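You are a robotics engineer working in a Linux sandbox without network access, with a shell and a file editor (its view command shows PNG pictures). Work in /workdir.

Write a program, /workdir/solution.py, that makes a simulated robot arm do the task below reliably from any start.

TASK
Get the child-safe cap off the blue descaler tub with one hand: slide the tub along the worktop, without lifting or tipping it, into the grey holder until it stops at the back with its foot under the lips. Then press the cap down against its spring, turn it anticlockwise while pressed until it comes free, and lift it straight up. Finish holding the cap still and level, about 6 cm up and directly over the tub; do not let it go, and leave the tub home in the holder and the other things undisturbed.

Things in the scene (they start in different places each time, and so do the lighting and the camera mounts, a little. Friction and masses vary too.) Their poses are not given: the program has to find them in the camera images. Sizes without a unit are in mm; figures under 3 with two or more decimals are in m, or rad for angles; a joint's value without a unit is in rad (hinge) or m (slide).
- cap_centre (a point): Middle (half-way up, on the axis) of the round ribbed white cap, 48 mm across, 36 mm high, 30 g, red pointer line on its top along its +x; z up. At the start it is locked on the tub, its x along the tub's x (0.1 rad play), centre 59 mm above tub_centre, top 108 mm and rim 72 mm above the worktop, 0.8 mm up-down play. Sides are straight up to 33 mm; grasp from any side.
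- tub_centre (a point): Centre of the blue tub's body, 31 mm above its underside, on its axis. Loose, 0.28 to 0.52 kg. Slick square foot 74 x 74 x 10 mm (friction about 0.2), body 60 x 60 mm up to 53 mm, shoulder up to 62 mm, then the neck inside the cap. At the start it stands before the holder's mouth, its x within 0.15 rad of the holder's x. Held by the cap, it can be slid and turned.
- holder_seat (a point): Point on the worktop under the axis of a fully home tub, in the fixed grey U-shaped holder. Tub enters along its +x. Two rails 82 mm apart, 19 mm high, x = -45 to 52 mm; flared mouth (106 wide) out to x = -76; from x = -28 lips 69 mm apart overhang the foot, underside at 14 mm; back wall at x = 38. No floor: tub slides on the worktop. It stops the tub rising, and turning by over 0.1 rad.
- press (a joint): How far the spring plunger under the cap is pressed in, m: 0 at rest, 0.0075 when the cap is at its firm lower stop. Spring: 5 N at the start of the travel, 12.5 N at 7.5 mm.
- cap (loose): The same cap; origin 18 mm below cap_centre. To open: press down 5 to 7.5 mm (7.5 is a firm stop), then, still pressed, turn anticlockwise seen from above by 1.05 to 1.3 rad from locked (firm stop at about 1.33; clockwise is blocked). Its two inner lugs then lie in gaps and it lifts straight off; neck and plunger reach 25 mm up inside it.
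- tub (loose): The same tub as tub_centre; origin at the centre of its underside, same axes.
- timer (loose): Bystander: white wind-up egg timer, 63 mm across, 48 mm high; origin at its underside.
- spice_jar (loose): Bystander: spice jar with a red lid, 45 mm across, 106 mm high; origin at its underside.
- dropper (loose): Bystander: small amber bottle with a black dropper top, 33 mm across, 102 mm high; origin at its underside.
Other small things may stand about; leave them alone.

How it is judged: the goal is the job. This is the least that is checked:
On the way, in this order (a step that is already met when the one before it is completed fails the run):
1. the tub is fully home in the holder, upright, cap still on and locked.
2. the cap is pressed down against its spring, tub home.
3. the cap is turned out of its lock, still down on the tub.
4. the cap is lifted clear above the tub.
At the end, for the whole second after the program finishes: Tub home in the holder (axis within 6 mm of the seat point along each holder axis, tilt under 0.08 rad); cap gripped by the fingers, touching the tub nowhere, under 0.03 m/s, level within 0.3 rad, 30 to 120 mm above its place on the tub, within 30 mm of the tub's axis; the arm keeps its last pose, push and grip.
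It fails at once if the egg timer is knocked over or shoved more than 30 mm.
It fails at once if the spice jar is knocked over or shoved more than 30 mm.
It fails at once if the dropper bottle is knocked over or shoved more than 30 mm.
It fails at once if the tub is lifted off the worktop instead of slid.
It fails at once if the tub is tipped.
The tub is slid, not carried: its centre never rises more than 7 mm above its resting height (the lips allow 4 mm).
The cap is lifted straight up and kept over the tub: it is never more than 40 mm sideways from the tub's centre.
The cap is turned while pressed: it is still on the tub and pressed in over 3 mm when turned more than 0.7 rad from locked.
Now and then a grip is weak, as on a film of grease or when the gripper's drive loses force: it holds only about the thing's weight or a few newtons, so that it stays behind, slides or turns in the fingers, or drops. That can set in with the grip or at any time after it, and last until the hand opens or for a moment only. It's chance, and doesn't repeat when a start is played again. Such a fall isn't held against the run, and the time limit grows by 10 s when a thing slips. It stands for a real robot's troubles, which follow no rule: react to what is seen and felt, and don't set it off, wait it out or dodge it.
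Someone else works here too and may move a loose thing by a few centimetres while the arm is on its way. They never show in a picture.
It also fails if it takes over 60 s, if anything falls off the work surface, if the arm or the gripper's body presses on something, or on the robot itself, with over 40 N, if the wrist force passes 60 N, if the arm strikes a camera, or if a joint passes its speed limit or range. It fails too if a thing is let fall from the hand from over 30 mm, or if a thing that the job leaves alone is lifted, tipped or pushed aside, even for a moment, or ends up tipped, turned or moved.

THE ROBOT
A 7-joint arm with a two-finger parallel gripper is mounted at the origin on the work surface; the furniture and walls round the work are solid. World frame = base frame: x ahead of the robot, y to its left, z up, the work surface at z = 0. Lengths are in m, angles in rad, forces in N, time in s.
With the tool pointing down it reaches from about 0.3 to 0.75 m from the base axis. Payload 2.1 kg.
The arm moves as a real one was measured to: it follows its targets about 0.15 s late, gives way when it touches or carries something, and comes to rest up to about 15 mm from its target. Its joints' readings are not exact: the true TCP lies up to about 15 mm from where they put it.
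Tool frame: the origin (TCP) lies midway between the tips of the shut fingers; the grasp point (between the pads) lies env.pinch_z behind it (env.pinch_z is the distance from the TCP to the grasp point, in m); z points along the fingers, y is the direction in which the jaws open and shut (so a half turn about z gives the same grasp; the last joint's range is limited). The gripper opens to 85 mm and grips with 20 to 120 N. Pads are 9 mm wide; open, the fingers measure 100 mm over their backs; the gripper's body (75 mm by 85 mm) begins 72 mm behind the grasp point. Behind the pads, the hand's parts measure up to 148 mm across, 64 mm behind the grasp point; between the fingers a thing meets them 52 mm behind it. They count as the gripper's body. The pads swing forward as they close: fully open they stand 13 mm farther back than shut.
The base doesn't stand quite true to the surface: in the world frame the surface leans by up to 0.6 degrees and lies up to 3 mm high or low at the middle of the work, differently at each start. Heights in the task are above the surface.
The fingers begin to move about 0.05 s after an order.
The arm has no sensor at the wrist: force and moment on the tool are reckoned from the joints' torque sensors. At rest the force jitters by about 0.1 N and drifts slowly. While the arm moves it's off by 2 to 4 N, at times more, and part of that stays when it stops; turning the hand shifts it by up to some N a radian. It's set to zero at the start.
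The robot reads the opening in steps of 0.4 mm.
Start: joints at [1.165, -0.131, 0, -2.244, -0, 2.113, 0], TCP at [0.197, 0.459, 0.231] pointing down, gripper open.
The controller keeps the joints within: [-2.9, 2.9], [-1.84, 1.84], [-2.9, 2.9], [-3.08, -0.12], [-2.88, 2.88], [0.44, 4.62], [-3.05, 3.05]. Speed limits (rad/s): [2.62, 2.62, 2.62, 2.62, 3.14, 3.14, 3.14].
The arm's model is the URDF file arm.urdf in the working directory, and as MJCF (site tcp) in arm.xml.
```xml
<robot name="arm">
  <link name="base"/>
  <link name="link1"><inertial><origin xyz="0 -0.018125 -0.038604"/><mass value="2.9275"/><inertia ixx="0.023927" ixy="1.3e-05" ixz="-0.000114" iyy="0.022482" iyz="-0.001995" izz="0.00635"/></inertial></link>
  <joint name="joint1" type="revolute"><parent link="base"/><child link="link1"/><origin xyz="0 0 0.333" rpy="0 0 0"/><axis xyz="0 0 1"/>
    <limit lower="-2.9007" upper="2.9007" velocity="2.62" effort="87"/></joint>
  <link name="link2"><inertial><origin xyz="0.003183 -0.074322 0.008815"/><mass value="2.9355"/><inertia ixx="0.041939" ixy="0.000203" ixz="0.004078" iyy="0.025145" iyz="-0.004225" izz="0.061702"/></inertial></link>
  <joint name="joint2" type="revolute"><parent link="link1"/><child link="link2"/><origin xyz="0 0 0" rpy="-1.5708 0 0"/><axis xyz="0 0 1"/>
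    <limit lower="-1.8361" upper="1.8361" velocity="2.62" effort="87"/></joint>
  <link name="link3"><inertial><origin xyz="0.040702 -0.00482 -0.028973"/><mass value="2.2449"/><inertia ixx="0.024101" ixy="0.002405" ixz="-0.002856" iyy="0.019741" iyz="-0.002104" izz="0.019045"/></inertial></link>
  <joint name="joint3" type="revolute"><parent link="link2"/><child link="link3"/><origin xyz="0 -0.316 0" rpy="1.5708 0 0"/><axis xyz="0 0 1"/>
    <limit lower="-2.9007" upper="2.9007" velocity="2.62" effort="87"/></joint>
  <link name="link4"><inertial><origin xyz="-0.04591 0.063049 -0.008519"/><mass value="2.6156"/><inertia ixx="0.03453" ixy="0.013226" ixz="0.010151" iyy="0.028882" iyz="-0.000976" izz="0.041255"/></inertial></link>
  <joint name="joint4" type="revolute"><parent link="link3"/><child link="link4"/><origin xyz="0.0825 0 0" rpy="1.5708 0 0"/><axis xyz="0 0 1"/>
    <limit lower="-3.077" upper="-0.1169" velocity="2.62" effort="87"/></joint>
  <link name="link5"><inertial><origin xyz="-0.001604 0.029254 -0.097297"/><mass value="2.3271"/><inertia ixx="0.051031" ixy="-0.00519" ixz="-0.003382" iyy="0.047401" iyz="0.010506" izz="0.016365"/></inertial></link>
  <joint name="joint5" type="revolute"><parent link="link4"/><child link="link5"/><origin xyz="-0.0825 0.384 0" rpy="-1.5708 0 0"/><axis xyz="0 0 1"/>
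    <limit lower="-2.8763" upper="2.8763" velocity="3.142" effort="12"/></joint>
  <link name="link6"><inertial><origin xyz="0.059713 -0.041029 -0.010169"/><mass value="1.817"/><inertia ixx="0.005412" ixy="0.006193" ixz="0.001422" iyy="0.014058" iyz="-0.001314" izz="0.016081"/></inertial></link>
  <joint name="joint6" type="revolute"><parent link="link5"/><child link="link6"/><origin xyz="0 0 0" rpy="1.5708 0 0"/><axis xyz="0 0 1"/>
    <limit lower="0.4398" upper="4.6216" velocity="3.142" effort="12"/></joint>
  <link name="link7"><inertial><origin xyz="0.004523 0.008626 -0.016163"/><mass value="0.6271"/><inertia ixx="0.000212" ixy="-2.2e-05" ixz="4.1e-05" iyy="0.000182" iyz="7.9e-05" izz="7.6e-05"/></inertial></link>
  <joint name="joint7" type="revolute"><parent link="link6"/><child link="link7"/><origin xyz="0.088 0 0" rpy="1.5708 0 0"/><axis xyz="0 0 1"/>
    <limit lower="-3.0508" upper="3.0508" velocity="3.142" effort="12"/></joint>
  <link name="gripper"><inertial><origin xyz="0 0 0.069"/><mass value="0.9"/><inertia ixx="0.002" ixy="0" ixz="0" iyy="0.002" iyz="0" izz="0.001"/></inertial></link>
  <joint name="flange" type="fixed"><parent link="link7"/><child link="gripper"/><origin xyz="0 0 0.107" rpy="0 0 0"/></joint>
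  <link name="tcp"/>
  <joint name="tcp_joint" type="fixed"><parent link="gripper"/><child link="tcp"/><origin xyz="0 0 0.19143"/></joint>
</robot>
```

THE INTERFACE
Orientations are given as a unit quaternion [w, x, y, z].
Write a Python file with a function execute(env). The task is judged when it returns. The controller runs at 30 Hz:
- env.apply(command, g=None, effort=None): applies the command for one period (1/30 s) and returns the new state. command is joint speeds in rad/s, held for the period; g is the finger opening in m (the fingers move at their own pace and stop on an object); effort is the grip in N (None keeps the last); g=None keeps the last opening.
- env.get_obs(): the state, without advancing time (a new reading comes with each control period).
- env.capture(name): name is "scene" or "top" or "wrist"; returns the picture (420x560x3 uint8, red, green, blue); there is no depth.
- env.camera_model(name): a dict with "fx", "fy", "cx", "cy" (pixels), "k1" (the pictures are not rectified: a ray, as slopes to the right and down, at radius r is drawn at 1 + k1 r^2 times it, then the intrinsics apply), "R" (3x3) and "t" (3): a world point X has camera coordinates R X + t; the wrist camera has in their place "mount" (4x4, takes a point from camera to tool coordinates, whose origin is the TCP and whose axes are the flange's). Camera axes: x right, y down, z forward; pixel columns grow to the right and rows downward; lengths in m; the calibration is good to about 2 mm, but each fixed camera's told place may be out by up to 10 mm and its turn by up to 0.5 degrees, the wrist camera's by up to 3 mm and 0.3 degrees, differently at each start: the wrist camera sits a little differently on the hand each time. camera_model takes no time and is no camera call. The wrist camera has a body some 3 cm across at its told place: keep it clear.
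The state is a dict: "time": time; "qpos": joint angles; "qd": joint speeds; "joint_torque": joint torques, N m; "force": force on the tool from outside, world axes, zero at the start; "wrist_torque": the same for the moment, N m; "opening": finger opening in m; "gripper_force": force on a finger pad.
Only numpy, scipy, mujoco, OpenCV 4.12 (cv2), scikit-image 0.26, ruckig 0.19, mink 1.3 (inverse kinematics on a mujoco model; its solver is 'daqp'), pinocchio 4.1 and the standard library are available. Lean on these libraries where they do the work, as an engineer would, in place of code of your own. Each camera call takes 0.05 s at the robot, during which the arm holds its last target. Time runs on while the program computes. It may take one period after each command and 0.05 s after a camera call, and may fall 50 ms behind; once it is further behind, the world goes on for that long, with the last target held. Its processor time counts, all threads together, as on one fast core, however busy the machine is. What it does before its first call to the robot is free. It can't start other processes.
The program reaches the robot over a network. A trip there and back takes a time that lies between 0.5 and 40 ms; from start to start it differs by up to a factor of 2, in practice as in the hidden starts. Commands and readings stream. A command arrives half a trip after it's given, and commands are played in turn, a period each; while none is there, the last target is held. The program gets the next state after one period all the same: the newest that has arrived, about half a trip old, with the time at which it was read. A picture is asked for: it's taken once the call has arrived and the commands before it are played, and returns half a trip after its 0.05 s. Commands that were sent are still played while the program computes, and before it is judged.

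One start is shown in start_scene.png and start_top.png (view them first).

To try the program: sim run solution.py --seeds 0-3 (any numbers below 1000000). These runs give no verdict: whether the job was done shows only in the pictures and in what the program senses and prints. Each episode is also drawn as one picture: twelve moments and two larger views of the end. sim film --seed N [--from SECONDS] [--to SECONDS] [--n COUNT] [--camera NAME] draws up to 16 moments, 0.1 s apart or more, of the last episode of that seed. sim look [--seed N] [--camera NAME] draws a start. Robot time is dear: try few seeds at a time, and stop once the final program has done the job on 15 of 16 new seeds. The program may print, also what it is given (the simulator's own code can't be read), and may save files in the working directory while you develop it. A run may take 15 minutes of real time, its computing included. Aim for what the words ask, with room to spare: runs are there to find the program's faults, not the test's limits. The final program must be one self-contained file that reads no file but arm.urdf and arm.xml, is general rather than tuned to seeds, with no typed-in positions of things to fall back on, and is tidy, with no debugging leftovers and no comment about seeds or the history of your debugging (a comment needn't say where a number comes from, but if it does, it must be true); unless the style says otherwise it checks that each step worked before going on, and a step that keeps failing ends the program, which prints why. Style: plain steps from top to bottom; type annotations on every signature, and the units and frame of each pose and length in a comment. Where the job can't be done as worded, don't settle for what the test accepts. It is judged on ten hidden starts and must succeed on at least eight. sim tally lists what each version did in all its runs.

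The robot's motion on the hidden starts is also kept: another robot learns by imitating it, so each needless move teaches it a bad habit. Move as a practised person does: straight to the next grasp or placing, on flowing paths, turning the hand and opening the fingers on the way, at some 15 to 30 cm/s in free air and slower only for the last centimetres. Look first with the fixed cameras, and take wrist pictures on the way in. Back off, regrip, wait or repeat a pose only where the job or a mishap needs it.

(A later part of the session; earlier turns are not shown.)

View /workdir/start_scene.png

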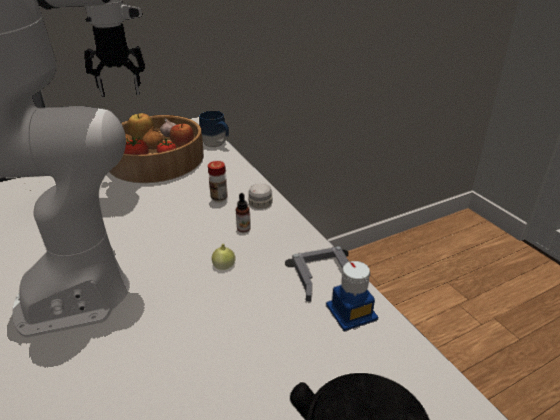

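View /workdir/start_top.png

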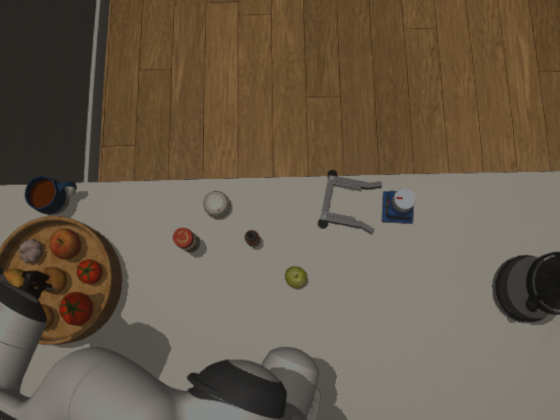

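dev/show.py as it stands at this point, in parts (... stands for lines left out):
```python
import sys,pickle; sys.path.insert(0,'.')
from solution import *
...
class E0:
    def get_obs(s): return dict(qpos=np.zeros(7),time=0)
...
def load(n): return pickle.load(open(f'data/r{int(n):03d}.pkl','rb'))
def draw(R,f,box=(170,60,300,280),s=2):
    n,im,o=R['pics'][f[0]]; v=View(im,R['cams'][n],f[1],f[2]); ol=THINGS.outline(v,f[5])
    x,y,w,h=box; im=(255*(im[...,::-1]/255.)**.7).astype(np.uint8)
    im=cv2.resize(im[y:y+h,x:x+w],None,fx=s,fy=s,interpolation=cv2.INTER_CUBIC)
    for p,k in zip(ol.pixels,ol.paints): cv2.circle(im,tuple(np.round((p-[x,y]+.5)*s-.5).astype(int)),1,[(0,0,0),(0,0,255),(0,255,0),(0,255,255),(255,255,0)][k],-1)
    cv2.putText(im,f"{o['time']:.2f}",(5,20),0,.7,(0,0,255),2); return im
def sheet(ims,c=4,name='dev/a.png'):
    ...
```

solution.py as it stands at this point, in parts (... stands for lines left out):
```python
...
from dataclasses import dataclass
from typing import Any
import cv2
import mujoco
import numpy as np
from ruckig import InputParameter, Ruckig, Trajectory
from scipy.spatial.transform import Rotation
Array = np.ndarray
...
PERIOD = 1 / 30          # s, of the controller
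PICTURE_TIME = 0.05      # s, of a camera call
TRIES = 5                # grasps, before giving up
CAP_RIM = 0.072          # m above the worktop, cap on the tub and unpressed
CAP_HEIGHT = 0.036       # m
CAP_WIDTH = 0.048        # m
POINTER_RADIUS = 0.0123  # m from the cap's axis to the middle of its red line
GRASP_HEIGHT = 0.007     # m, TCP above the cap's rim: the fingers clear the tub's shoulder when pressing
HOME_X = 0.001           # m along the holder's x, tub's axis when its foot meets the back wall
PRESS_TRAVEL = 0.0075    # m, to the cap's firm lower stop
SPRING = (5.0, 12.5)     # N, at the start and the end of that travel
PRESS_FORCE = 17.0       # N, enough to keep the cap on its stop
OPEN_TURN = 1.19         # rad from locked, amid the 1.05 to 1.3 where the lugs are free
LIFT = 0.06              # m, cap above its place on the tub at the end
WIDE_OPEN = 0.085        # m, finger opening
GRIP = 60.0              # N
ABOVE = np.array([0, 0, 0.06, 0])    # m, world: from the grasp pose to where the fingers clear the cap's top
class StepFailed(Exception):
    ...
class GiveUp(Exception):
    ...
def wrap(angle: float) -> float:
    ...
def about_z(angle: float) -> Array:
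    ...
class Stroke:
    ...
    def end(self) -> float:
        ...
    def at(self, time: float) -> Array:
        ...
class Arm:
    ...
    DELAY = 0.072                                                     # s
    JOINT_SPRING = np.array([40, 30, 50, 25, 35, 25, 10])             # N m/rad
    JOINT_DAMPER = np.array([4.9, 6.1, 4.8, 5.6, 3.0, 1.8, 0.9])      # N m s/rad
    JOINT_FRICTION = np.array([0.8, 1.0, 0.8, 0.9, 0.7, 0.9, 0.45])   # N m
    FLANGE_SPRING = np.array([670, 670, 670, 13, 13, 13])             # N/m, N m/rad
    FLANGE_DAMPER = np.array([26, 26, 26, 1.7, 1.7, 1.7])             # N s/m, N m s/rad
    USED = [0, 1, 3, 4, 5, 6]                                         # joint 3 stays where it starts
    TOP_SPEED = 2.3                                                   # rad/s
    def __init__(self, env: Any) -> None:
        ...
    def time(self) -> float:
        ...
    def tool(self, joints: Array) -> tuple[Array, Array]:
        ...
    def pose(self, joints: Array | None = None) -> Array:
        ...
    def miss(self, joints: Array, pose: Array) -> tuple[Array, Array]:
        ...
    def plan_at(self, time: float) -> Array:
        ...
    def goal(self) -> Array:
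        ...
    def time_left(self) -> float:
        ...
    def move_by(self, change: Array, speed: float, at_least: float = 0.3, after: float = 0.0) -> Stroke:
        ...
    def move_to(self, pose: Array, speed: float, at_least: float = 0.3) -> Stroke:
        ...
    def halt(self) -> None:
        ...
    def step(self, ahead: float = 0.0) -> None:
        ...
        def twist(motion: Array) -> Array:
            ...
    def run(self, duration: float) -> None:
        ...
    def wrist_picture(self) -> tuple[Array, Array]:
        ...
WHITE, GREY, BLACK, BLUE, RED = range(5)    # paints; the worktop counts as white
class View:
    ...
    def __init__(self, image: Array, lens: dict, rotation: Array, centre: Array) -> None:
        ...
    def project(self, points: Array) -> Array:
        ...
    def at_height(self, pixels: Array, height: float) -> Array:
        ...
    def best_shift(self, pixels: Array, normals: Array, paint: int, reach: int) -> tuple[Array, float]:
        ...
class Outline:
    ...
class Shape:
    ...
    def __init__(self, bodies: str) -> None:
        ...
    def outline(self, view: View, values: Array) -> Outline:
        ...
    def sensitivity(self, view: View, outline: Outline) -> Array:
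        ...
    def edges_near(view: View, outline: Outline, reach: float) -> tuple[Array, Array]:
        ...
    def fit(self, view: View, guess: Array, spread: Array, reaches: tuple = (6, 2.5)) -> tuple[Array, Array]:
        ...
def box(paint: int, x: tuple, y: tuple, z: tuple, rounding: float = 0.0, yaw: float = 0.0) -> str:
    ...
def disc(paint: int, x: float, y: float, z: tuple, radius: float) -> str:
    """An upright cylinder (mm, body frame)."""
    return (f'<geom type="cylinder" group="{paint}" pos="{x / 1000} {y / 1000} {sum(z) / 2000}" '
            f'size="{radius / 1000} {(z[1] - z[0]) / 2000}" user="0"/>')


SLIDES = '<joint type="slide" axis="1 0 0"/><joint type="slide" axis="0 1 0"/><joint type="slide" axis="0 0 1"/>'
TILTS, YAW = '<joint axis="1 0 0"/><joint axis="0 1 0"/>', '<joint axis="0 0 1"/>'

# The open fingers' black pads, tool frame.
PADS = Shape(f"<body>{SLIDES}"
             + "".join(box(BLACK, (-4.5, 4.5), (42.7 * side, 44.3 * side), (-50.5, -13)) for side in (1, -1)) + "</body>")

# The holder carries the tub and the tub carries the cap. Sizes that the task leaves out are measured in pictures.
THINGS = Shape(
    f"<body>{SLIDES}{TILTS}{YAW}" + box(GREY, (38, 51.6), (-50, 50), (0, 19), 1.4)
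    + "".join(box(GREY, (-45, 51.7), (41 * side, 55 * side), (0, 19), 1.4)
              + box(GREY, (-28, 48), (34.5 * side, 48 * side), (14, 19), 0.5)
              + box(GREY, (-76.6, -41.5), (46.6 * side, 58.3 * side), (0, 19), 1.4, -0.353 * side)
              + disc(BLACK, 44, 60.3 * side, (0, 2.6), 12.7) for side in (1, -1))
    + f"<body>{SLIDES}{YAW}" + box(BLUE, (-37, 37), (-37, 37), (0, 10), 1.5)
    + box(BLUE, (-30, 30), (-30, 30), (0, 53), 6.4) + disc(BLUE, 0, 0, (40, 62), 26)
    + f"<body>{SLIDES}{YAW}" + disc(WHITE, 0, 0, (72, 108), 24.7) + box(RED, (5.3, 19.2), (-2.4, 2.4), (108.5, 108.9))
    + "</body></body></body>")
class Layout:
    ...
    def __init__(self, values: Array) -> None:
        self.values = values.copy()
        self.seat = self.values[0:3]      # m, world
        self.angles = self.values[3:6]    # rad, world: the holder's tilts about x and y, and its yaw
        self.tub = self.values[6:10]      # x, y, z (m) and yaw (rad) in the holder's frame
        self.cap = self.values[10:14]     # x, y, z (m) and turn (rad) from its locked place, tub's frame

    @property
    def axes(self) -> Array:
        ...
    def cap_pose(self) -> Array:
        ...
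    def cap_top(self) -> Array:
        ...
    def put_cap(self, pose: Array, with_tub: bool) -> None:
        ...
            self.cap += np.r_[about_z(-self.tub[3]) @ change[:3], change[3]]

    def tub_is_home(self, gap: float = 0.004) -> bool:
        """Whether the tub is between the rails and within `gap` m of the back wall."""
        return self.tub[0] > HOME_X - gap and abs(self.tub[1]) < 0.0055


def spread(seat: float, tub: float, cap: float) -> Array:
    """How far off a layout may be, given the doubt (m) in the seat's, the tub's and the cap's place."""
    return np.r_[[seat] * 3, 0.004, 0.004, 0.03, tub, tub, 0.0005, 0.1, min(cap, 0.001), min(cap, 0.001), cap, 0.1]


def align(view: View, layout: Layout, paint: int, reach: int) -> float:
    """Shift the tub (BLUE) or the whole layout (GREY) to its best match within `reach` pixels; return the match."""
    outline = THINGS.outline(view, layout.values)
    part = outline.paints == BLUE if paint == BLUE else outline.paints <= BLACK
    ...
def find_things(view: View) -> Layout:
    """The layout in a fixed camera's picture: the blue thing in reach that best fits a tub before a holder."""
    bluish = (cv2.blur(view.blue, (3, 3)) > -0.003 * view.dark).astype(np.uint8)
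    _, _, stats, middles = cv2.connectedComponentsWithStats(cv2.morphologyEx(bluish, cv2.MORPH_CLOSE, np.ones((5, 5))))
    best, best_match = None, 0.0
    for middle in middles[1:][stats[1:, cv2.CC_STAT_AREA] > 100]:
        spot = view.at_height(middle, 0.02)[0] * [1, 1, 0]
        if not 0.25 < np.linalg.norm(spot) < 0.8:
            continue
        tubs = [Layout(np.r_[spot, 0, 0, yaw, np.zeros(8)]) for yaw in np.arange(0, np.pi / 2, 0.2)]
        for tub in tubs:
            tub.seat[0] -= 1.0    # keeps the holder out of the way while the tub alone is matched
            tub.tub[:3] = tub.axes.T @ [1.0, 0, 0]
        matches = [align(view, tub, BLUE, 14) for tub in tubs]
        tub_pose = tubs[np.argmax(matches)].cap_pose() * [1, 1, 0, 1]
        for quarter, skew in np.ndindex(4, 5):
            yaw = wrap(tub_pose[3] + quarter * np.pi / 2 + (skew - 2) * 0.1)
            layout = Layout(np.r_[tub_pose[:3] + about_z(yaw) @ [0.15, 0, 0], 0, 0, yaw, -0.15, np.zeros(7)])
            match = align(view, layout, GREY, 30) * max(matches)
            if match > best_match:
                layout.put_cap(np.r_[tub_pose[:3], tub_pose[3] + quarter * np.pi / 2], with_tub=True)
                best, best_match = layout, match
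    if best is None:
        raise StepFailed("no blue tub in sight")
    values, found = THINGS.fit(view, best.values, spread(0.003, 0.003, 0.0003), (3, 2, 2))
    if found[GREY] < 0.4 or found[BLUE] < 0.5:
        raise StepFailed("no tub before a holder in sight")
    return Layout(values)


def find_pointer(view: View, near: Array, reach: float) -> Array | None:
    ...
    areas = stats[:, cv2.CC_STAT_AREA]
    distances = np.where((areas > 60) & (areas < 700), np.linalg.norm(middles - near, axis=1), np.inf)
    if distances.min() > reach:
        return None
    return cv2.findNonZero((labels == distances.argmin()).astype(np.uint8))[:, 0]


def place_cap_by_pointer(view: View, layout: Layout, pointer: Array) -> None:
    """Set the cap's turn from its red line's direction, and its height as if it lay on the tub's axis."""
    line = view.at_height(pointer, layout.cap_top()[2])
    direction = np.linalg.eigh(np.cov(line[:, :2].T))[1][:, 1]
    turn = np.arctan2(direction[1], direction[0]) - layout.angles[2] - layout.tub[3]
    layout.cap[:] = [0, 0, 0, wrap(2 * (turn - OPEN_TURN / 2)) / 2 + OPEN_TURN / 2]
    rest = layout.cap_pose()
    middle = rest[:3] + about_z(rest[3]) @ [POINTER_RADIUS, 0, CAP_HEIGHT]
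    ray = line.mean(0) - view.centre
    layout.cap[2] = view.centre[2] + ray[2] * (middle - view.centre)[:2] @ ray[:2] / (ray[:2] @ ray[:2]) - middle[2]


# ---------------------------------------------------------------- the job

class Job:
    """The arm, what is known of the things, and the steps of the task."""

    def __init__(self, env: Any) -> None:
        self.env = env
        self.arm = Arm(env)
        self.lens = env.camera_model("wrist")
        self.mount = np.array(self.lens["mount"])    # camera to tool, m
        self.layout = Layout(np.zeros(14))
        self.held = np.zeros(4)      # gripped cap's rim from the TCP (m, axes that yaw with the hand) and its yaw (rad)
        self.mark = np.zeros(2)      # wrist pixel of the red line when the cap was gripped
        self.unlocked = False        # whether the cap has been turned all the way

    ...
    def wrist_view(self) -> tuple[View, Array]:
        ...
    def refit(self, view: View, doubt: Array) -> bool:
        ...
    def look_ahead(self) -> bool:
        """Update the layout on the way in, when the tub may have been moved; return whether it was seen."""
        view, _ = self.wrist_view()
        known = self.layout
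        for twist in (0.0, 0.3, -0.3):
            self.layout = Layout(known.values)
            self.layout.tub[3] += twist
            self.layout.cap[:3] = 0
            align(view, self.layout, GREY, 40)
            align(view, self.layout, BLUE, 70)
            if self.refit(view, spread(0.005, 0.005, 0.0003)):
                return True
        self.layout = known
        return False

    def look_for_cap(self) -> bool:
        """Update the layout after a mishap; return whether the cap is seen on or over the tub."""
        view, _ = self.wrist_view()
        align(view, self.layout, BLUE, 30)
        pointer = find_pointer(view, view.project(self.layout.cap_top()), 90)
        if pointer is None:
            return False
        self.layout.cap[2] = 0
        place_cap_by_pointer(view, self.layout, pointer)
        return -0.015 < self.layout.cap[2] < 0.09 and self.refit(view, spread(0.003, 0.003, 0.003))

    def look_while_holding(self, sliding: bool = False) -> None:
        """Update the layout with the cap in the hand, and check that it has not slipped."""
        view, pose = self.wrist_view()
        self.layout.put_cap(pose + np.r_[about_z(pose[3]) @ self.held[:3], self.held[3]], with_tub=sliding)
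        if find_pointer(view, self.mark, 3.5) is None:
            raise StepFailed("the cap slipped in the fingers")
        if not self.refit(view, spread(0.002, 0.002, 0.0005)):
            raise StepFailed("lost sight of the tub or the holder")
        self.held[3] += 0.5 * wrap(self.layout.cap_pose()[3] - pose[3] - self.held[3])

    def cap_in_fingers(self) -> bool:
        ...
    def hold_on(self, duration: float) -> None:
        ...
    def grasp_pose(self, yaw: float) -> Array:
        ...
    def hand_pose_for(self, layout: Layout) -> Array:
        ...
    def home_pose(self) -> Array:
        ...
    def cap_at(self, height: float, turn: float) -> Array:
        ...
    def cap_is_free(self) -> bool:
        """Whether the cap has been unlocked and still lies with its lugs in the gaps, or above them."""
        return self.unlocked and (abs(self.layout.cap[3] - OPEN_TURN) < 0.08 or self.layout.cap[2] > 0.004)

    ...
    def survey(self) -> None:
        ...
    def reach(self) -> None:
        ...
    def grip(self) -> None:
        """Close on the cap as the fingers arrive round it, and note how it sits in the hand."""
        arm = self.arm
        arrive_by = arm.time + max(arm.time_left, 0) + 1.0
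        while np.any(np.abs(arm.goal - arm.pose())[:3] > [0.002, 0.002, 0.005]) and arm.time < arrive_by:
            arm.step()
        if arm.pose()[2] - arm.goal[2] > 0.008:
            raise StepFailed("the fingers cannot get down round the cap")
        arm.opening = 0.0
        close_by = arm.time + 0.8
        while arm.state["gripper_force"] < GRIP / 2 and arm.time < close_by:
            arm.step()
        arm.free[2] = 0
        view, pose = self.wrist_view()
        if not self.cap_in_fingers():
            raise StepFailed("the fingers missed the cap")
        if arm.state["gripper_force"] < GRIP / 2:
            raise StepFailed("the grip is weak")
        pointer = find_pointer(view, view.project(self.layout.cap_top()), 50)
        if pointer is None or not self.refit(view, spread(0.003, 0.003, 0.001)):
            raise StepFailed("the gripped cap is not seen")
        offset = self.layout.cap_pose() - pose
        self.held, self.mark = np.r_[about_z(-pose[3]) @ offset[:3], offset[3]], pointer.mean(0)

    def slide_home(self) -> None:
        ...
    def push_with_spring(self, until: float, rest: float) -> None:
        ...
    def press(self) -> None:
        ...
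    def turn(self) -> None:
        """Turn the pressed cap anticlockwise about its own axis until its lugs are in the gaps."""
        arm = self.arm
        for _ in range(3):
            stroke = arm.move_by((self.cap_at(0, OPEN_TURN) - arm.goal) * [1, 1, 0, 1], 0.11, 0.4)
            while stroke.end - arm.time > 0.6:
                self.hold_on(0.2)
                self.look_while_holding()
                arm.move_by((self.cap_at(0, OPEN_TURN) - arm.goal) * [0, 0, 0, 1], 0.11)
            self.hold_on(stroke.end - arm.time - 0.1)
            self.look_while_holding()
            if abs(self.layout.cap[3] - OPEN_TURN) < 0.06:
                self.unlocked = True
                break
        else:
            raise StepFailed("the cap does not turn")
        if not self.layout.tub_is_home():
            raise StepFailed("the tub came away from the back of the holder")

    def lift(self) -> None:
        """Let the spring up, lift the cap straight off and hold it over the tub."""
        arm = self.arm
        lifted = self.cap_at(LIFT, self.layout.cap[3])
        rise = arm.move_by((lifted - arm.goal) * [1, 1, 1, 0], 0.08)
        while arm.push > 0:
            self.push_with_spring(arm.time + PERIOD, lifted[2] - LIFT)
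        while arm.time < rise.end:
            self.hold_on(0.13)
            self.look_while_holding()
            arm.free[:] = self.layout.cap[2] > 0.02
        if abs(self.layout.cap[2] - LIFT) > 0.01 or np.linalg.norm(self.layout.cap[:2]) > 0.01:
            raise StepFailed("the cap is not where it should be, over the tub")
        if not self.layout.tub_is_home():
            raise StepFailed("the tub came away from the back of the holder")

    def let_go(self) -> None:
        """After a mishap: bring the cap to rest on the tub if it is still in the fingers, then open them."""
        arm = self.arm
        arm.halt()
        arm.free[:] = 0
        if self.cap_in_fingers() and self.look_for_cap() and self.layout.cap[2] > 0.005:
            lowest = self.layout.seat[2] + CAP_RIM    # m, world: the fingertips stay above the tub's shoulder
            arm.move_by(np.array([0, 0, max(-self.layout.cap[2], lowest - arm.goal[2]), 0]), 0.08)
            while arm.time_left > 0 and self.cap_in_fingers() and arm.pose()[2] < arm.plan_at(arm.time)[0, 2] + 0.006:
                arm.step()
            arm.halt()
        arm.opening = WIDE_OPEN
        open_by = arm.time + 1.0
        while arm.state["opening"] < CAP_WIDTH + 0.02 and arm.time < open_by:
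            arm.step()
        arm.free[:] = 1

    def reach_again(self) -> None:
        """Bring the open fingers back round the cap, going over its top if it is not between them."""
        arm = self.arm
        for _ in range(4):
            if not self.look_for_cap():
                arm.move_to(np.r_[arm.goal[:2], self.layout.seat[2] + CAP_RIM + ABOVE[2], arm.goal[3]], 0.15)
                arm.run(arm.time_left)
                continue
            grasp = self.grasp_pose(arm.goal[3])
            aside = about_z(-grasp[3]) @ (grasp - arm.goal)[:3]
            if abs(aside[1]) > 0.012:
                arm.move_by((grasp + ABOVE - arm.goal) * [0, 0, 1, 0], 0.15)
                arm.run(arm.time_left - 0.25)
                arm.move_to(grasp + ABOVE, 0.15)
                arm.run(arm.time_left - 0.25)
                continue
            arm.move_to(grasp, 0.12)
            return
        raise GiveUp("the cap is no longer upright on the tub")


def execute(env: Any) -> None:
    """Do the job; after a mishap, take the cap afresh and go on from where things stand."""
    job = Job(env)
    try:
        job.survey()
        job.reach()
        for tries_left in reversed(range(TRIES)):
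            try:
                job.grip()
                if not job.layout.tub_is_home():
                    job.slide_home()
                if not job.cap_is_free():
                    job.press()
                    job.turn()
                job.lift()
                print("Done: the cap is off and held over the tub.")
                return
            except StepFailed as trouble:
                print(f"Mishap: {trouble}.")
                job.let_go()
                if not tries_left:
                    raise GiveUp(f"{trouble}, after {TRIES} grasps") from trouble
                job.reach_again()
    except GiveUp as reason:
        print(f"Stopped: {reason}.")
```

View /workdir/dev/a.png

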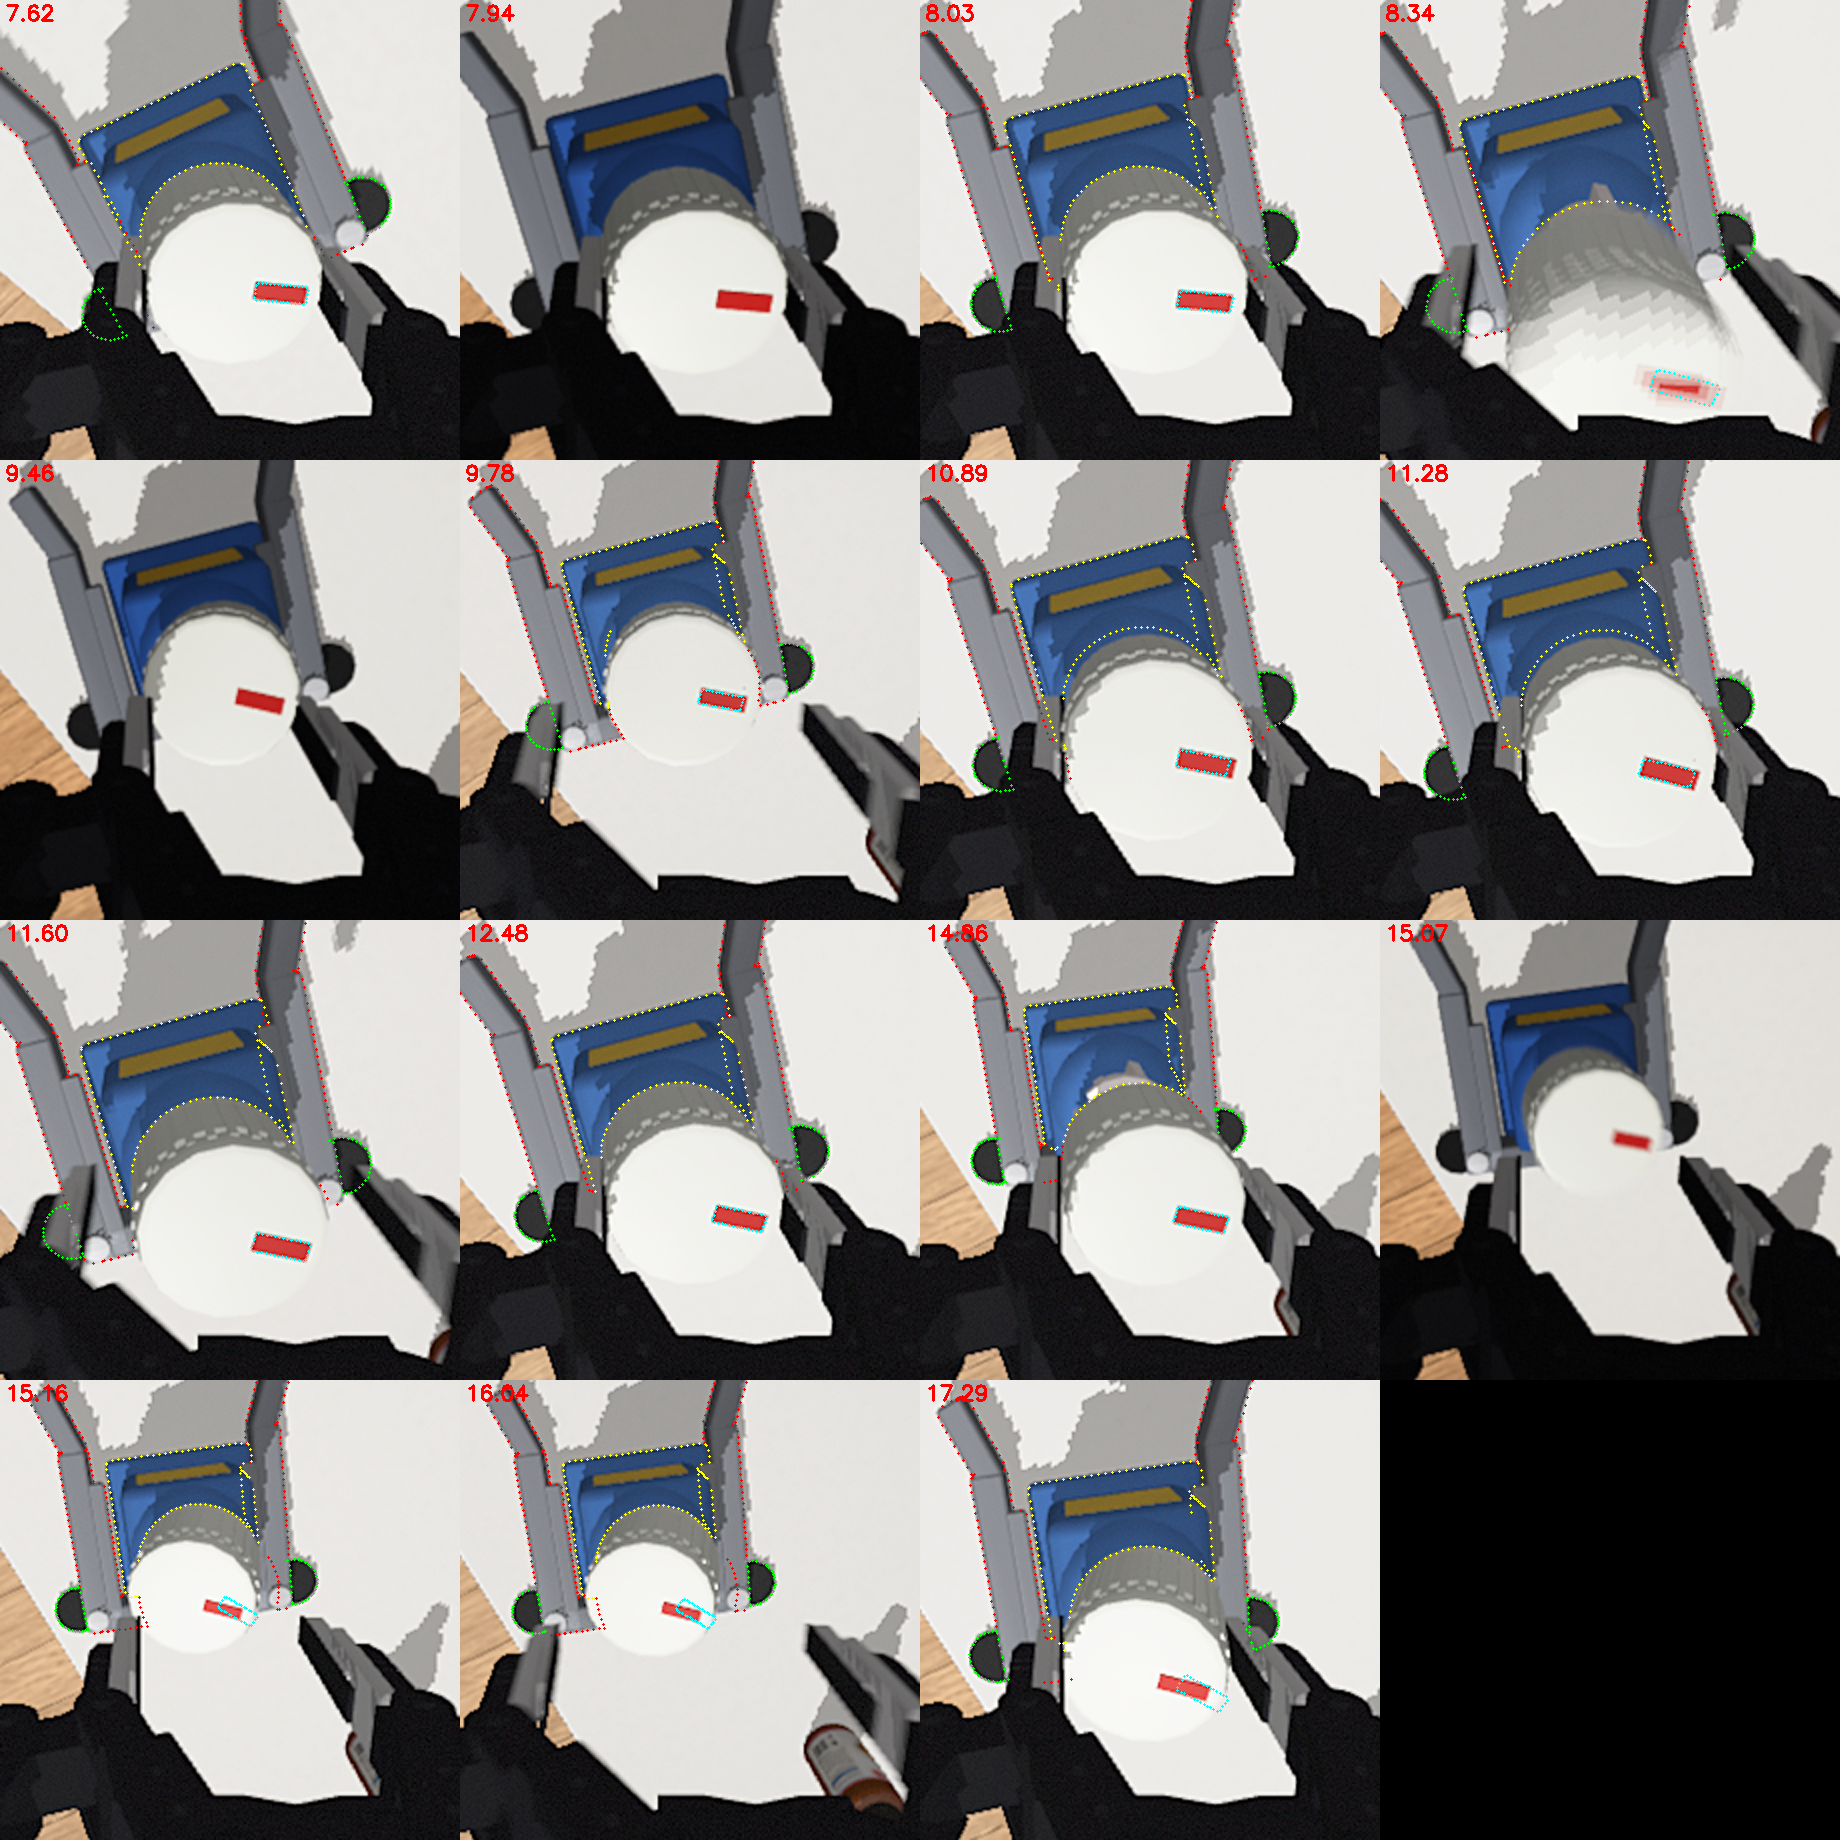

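```bash
cd /workdir; python - <<'E'
s=open('solution.py').read()
def rep(a,b):
    global s
    assert s.count(a)==1,a
    s=s.replace(a,b)
rep("""TILTS, YAW = '<joint axis="1 0 0"/><joint axis="0 1 0"/>', '<joint axis="0 0 1"/>'
""","""YAW = '<joint axis="0 0 1"/>'
TILTS = '<joint axis="1 0 0" pos="0 0 {0}"/><joint axis="0 1 0" pos="0 0 {0}"/>'    # about a point {0} m up
""")
rep("{SLIDES}{TILTS}{YAW}","{SLIDES}{TILTS.format(0)}{YAW}")
rep("""    + f"<body>{SLIDES}{YAW}" + disc(WHITE, 0, 0, (72, 108), 24.7) + box(RED, (5.3, 19.2), (-2.4, 2.4), (108.5, 108.9))
    + "</body></body></body>")""","""    + f"<body>{SLIDES}{YAW}{TILTS.format(CAP_RIM + CAP_HEIGHT / 2)}" + disc(WHITE, 0, 0, (72, 108), 24.7)
    + box(RED, (5.3, 19.2), (-2.4, 2.4), (108.5, 108.9)) + "</body></body></body>")""")
rep("""        self.values = values.copy()
""","""        self.values = np.pad(values, (0, 16 - len(values)))    # those not given are zero
""")
rep("""locked place, tub's frame
""","""locked place, tub's frame
        self.tilt = self.values[14:16]    # rad, the cap about its own x and y
""")
rep('''def spread(seat: float, tub: float, cap: float) -> Array:
    """How far off a layout may be, given the doubt (m) in the seat's, the tub's and the cap's place."""
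    return np.r_[[seat] * 3, 0.004, 0.004, 0.03, tub, tub, 0.0005, 0.1, min(cap, 0.001), min(cap, 0.001), cap, 0.1]
''','''def spread(place: float, cap: float, tilt: float = 0.002) -> Array:
    """How far off a layout may be: the seat's and the tub's place (m), the cap's height (m) and its tilt (rad)."""
    play = min(cap, 0.001)    # m, of the cap on the neck
    return np.r_[place, place, place, 0.004, 0.004, 0.03, place, place, 0.0005, 0.1, play, play, cap, 0.1, tilt, tilt]
''')
rep("np.r_[spot, 0, 0, yaw, np.zeros(8)]","np.r_[spot, 0, 0, yaw]")
rep("-0.15, np.zeros(7)]","-0.15]")
rep("spread(0.003, 0.003, 0.0003), (3, 2, 2)","spread(0.003, 0.0003), (3, 2, 2)")
rep("spread(0.005, 0.005, 0.0003)","spread(0.005, 0.0003)")
rep("spread(0.002, 0.002, 0.0005)","spread(0.002, 0.0005)")
rep("Layout(np.zeros(14))","Layout(np.zeros(0))")
rep("        self.unlocked = False        # whether the cap has been turned all the way\n","")
rep("                self.unlocked = True\n","")
a=s.index("def place_cap_by_pointer"); b=s.index("# ---------------------------------------------------------------- the job")
s=s[:a]+'''def cap_guesses(view: View, layout: Layout, pointer: Array) -> list[tuple[Layout, Array]]:
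    """Layouts, each with its spread, that put the red line on the pixels `pointer`: cap level, or askew on the neck."""
    level = Layout(layout.values[:10])
    line = view.at_height(pointer, level.cap_top()[2])
    along = np.linalg.eigh(np.cov(line[:, :2].T))[1][:, 1]
    turn = np.arctan2(along[1], along[0]) - level.cap_pose()[3]
    level.cap[3] = wrap(2 * (turn - OPEN_TURN / 2)) / 2 + OPEN_TURN / 2
    cap_axes = about_z(level.cap_pose()[3])
    expected = level.cap_top() + POINTER_RADIUS * cap_axes[:, 0]    # m, world: the line's middle with the cap in place
    guesses = []
    for height in (0.002, 0.007, 0.012):
        askew = Layout(level.values)
        aside = cap_axes.T @ (view.at_height(pointer.mean(0), expected[2] + height)[0] - expected)
        askew.cap[2], askew.tilt[:] = height, np.array([-aside[1], aside[0]]) / (1.5 * CAP_HEIGHT / 2)
        askew.cap[:2] = (about_z(level.cap[3]) @ aside)[:2] / 3
        guesses.append((askew, spread(0.002, 0.004, 0.1)))
    ray, towards = line.mean(0) - view.centre, expected - view.centre
    level.cap[2] = ray[2] * (towards[:2] @ ray[:2]) / (ray[:2] @ ray[:2]) - towards[2]
    return [(level, spread(0.002, 0.003))] + [guess for guess in guesses if np.linalg.norm(guess[0].tilt) < 0.6]


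def find_cap(view: View, layout: Layout) -> tuple[Layout, Array] | None:
    """The layout with the cap as the view shows it, on or over the tub, and the pixel of its red line."""
    pointer = find_pointer(view, view.project(layout.cap_top()), 90)
    if pointer is None:
        return None
    best, best_match = None, 1.0
    for guess, doubt in [(layout, spread(0.002, 0.001))] + cap_guesses(view, layout, pointer):
        values, found = THINGS.fit(view, guess.values, doubt, (6, 3, 2))
        fitted = Layout(values)
        match = found[BLUE] + found[RED] - 0.3 * np.linalg.norm(fitted.tilt)
        if match > best_match and found[GREY] > 0.35 and -0.012 < fitted.cap[2] < 0.09:
            best, best_match = fitted, match
        if best_match > 1.7:
            break
    return None if best is None else (best, pointer.mean(0))


'''+s[b:]
a=s.index("    def look_for_cap"); b=s.index("    def look_while_holding")
s=s[:a]+'''    def look_for_cap(self) -> bool:
        """Update the layout after a mishap; return whether the cap is seen on or over the tub."""
        view, _ = self.wrist_view()
        if not self.layout.tub_is_home():
            align(view, self.layout, BLUE, 30)
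        seen = find_cap(view, self.layout)
        if seen is not None:
            self.layout = seen[0]
        return seen is not None

'''+s[b:]
rep('''        """Whether the cap has been unlocked and still lies with its lugs in the gaps, or above them."""
        return self.unlocked and (abs(self.layout.cap[3] - OPEN_TURN) < 0.08 or self.layout.cap[2] > 0.004)
''','''        """Whether the cap's lugs are in the gaps, or it has been off and now perches on the neck."""
        _, _, height, turn = self.layout.cap
        perched = turn > 0.5 and (height > 0.0035 or np.linalg.norm(self.layout.tilt) > 0.12)
        return perched or abs(turn - OPEN_TURN) < 0.08
''')
rep('''        pointer = find_pointer(view, view.project(self.layout.cap_top()), 50)
        if pointer is None or not self.refit(view, spread(0.003, 0.003, 0.001)):
            raise StepFailed("the gripped cap is not seen")
        offset = self.layout.cap_pose() - pose
        self.held, self.mark = np.r_[about_z(-pose[3]) @ offset[:3], offset[3]], pointer.mean(0)
''','''        seen = find_cap(view, self.layout)
        if seen is None:
            raise StepFailed("the gripped cap is not seen")
        self.layout, self.mark = seen
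        offset = self.layout.cap_pose() - pose
        self.held = np.r_[about_z(-pose[3]) @ offset[:3], offset[3]]
''')
rep('''            raise StepFailed("the cap is not where it should be, over the tub")
''','''            raise StepFailed("the cap is not where it should be, over the tub")
        if np.linalg.norm(self.layout.tilt) > 0.2:
            raise StepFailed("the cap is not level")
''')
a=s.index("    def let_go"); b=s.index("def execute")
s=s[:a]+'''    def let_go(self) -> None:
        """After a mishap, open the hand; an unlocked cap is first brought to rest, lest it drop or spring off."""
        arm = self.arm
        arm.halt()
        arm.free[:] = 0
        if self.cap_in_fingers() and self.look_for_cap() and self.layout.cap[3] > 1.0:
            in_hand = self.layout.cap_pose()[2] - arm.pose()[2] < -CAP_HEIGHT * 0.9
            lowest = self.layout.seat[2] + CAP_RIM - 0.004    # m, world: the fingertips stay above the tub's shoulder
            if not in_hand and abs(self.layout.cap[2]) > 0.001:
                arm.move_to(np.r_[arm.goal[:2], max(arm.pose()[2] - self.layout.cap[2], lowest), arm.goal[3]], 0.08, 0.5)
                while arm.time_left > -0.1 and self.cap_in_fingers() and arm.pose()[2] < arm.plan_at(arm.time)[0, 2] + 0.006:
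                    arm.step()
                arm.halt()
        arm.opening = WIDE_OPEN
        open_by = arm.time + 1.0
        while arm.state["opening"] < CAP_WIDTH + 0.02 and arm.time < open_by:
            arm.step()
        arm.free[:] = 1

    def cap_at_rest(self) -> bool:
        """Look until two pictures in a row show the cap in the same place on the tub; return whether they did."""
        before = None
        for _ in range(6):
            now = self.layout.cap_top() if self.look_for_cap() and self.layout.cap[2] < 0.025 else None
            if now is not None and before is not None and np.linalg.norm(now - before) < 0.002:
                return True
            before = now
            self.arm.run(0.07)
        return False

    def reach_again(self) -> None:
        """Bring the open fingers back round the cap, going over its top if it is not between them."""
        arm = self.arm
        for _ in range(3):
            seen = self.cap_at_rest()
            grasp = self.grasp_pose(arm.goal[3])
            if seen and abs((about_z(-grasp[3]) @ (grasp - arm.goal)[:3])[1]) < 0.012:
                arm.move_to(grasp, 0.15)
                return
            arm.move_to(np.r_[arm.goal[:2], self.layout.seat[2] + CAP_RIM + GRASP_HEIGHT, arm.goal[3]] + ABOVE, 0.15)
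            if seen:
                arm.run(arm.time_left - 0.25)
                arm.move_by((grasp - arm.goal) * [1, 1, 0, 0], 0.15)
            arm.run(arm.time_left)
        raise GiveUp("the cap is no longer upright on the tub")


'''+s[b:]
rep('''            in_hand = self.layout.cap_pose()[2] - arm.pose()[2] < -CAP_HEIGHT * 0.9
''','')
rep("if not in_hand and abs(self.layout.cap[2]) > 0.001:","if self.layout.cap_top()[2] > arm.pose()[2] and abs(self.layout.cap[2]) > 0.001:")
open('solution.py','w').write(s)
E
sed -i 's/THINGS.outline(v,f\[5\])/THINGS.outline(v,Layout(f[5]).values)/' dev/show.py
cat > dev/t5.py <<'E'
import sys,time; sys.path.insert(0,'dev')
from show import *
ims=[]
for n,rng in ((13,[(7.9,12.5),(14.7,17.4),(18.8,19)]),(11,[(7.4,8.7)]),(12,[(7.9,9.3)])):
  R=load(n); c=R['cams']['wrist']; M=R['mount']; L=None
  for i,(nm,im,o) in enumerate(R['pics']):
    if any(a<o['time']<b for a,b in rng):
        if L is None or 14.7<o['time']<14.9 or o['time']>18: L=Layout([f for f in R['fits'] if f[0]<i][-1][5])
        p,r=A.tool(o['qpos']); v=View(im,c,r@M[:3,:3],p+r@M[:3,3]); t=time.time(); s=find_cap(v,L); t=time.time()-t
        if s is None: print(n,o['time'],None); continue
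        L=s[0]; print(n,'%.2f'%o['time'],L.cap*1000,L.tilt*1000,np.round(THINGS.fit(v,L.values,spread(1e-5,1e-5),(2,))[1][1:]*100),'%.3f'%t)
        ims.append(draw(R,(i,v.rotation,v.centre,0,0,L.values),(235,150,190,200)))
sheet(ims,5)
E
python dev/t5.py
```

View /workdir/dev/a.png

```text
13 7.94 [   1.     0.6   -8.5 1189.7] [ 0.  -0.3] [ 86.  93.  82. 100.] 0.030
13 8.03 [   1.     0.7   -8.8 1190.5] [ 0.2 -0.6] [ 85.  90.  82. 100.] 0.024
13 8.34 [  -0.3    0.2   23.3 1015.4] [ 0.1 -0.1] [81. 45. 82. 74.] 0.086
13 9.46 [  -2.1   -0.7   -0.8 1102.1] [-113.8 -190.2] [ 83.  94.  88. 100.] 0.066
13 9.78 [  -2.1   -0.9   -0.1 1111.8] [-143.3 -118.9] [ 90.  73.  89. 100.] 0.075
13 10.89 [  -2.4   -0.4    0.6 1101.8] [-143.1 -118.6] [ 83.  85.  80. 100.] 0.024
13 11.28 [  -2.1    1.    -1.3 1041.6] [-134.5  -78.5] [ 90.  79.  80. 100.] 0.065
13 11.60 [  -0.8   -0.1   -0.6 1081.8] [-0.1  0.3] [ 91.  45.  88. 100.] 0.045
13 12.48 [  -1.    -0.3   -0.8 1070.4] [0.  0.2] [ 89.  94.  83. 100.] 0.024
13 14.86 [  -0.4    0.3   44.4 1209.6] [-0.   0.1] [ 85.  98.  77. 100.] 0.046
13 15.07 [   0.4    1.1    2.1 1260.3] [-20.3  22.7] [ 87. 100.  87.  79.] 0.110
13 15.16 [   1.2   -2.9   -1.  1230. ] [ 171.8 -173.7] [ 85.  97.  88. 100.] 0.066
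13 16.04 [   1.2   -3.    -1.1 1235.1] [ 171.9 -173.7] [ 85.  92.  86. 100.] 0.024
13 17.29 [   2.2   -2.4   -1.8 1298.2] [ 171.5 -173.7] [ 82.  87.  85. 100.] 0.024
13 18.82 [   0.5   -0.6   59.3 1105.2] [ 0.1 -0. ] [82. 95. 72. 47.] 0.045
11 7.49 [  2.2  -1.   -7.6 495.1] [-0.1 -0. ] [ 80.  94.  79. 100.] 0.023
11 7.58 [ -0.1   0.4  -0.7 568. ] [-35.6 -66.7] [ 81.  91.  84. 100.] 0.064
11 7.86 [ -0.2  -0.4  -0.8 610.2] [-35.7 -66.5] [ 88. 100.  87.  85.] 0.023
11 8.61 [  1.2  -0.7  -3.9 581.7] [-0.2 -0.3] [ 86.  67.  85. 100.] 0.048
12 8.04 [   0.     1.     1.3 1081.8] [-0.1 -0. ] [ 91.  66.  70. 100.] 0.044
12 8.32 [  -0.4   -0.9    0.5 1092.4] [-0.2 -0.3] [ 94.  90.  83. 100.] 0.024
12 9.28 [  -0.9   -1.5    0.7 1100.1] [-0.1  0. ] [ 93.  76.  85. 100.] 0.024
```

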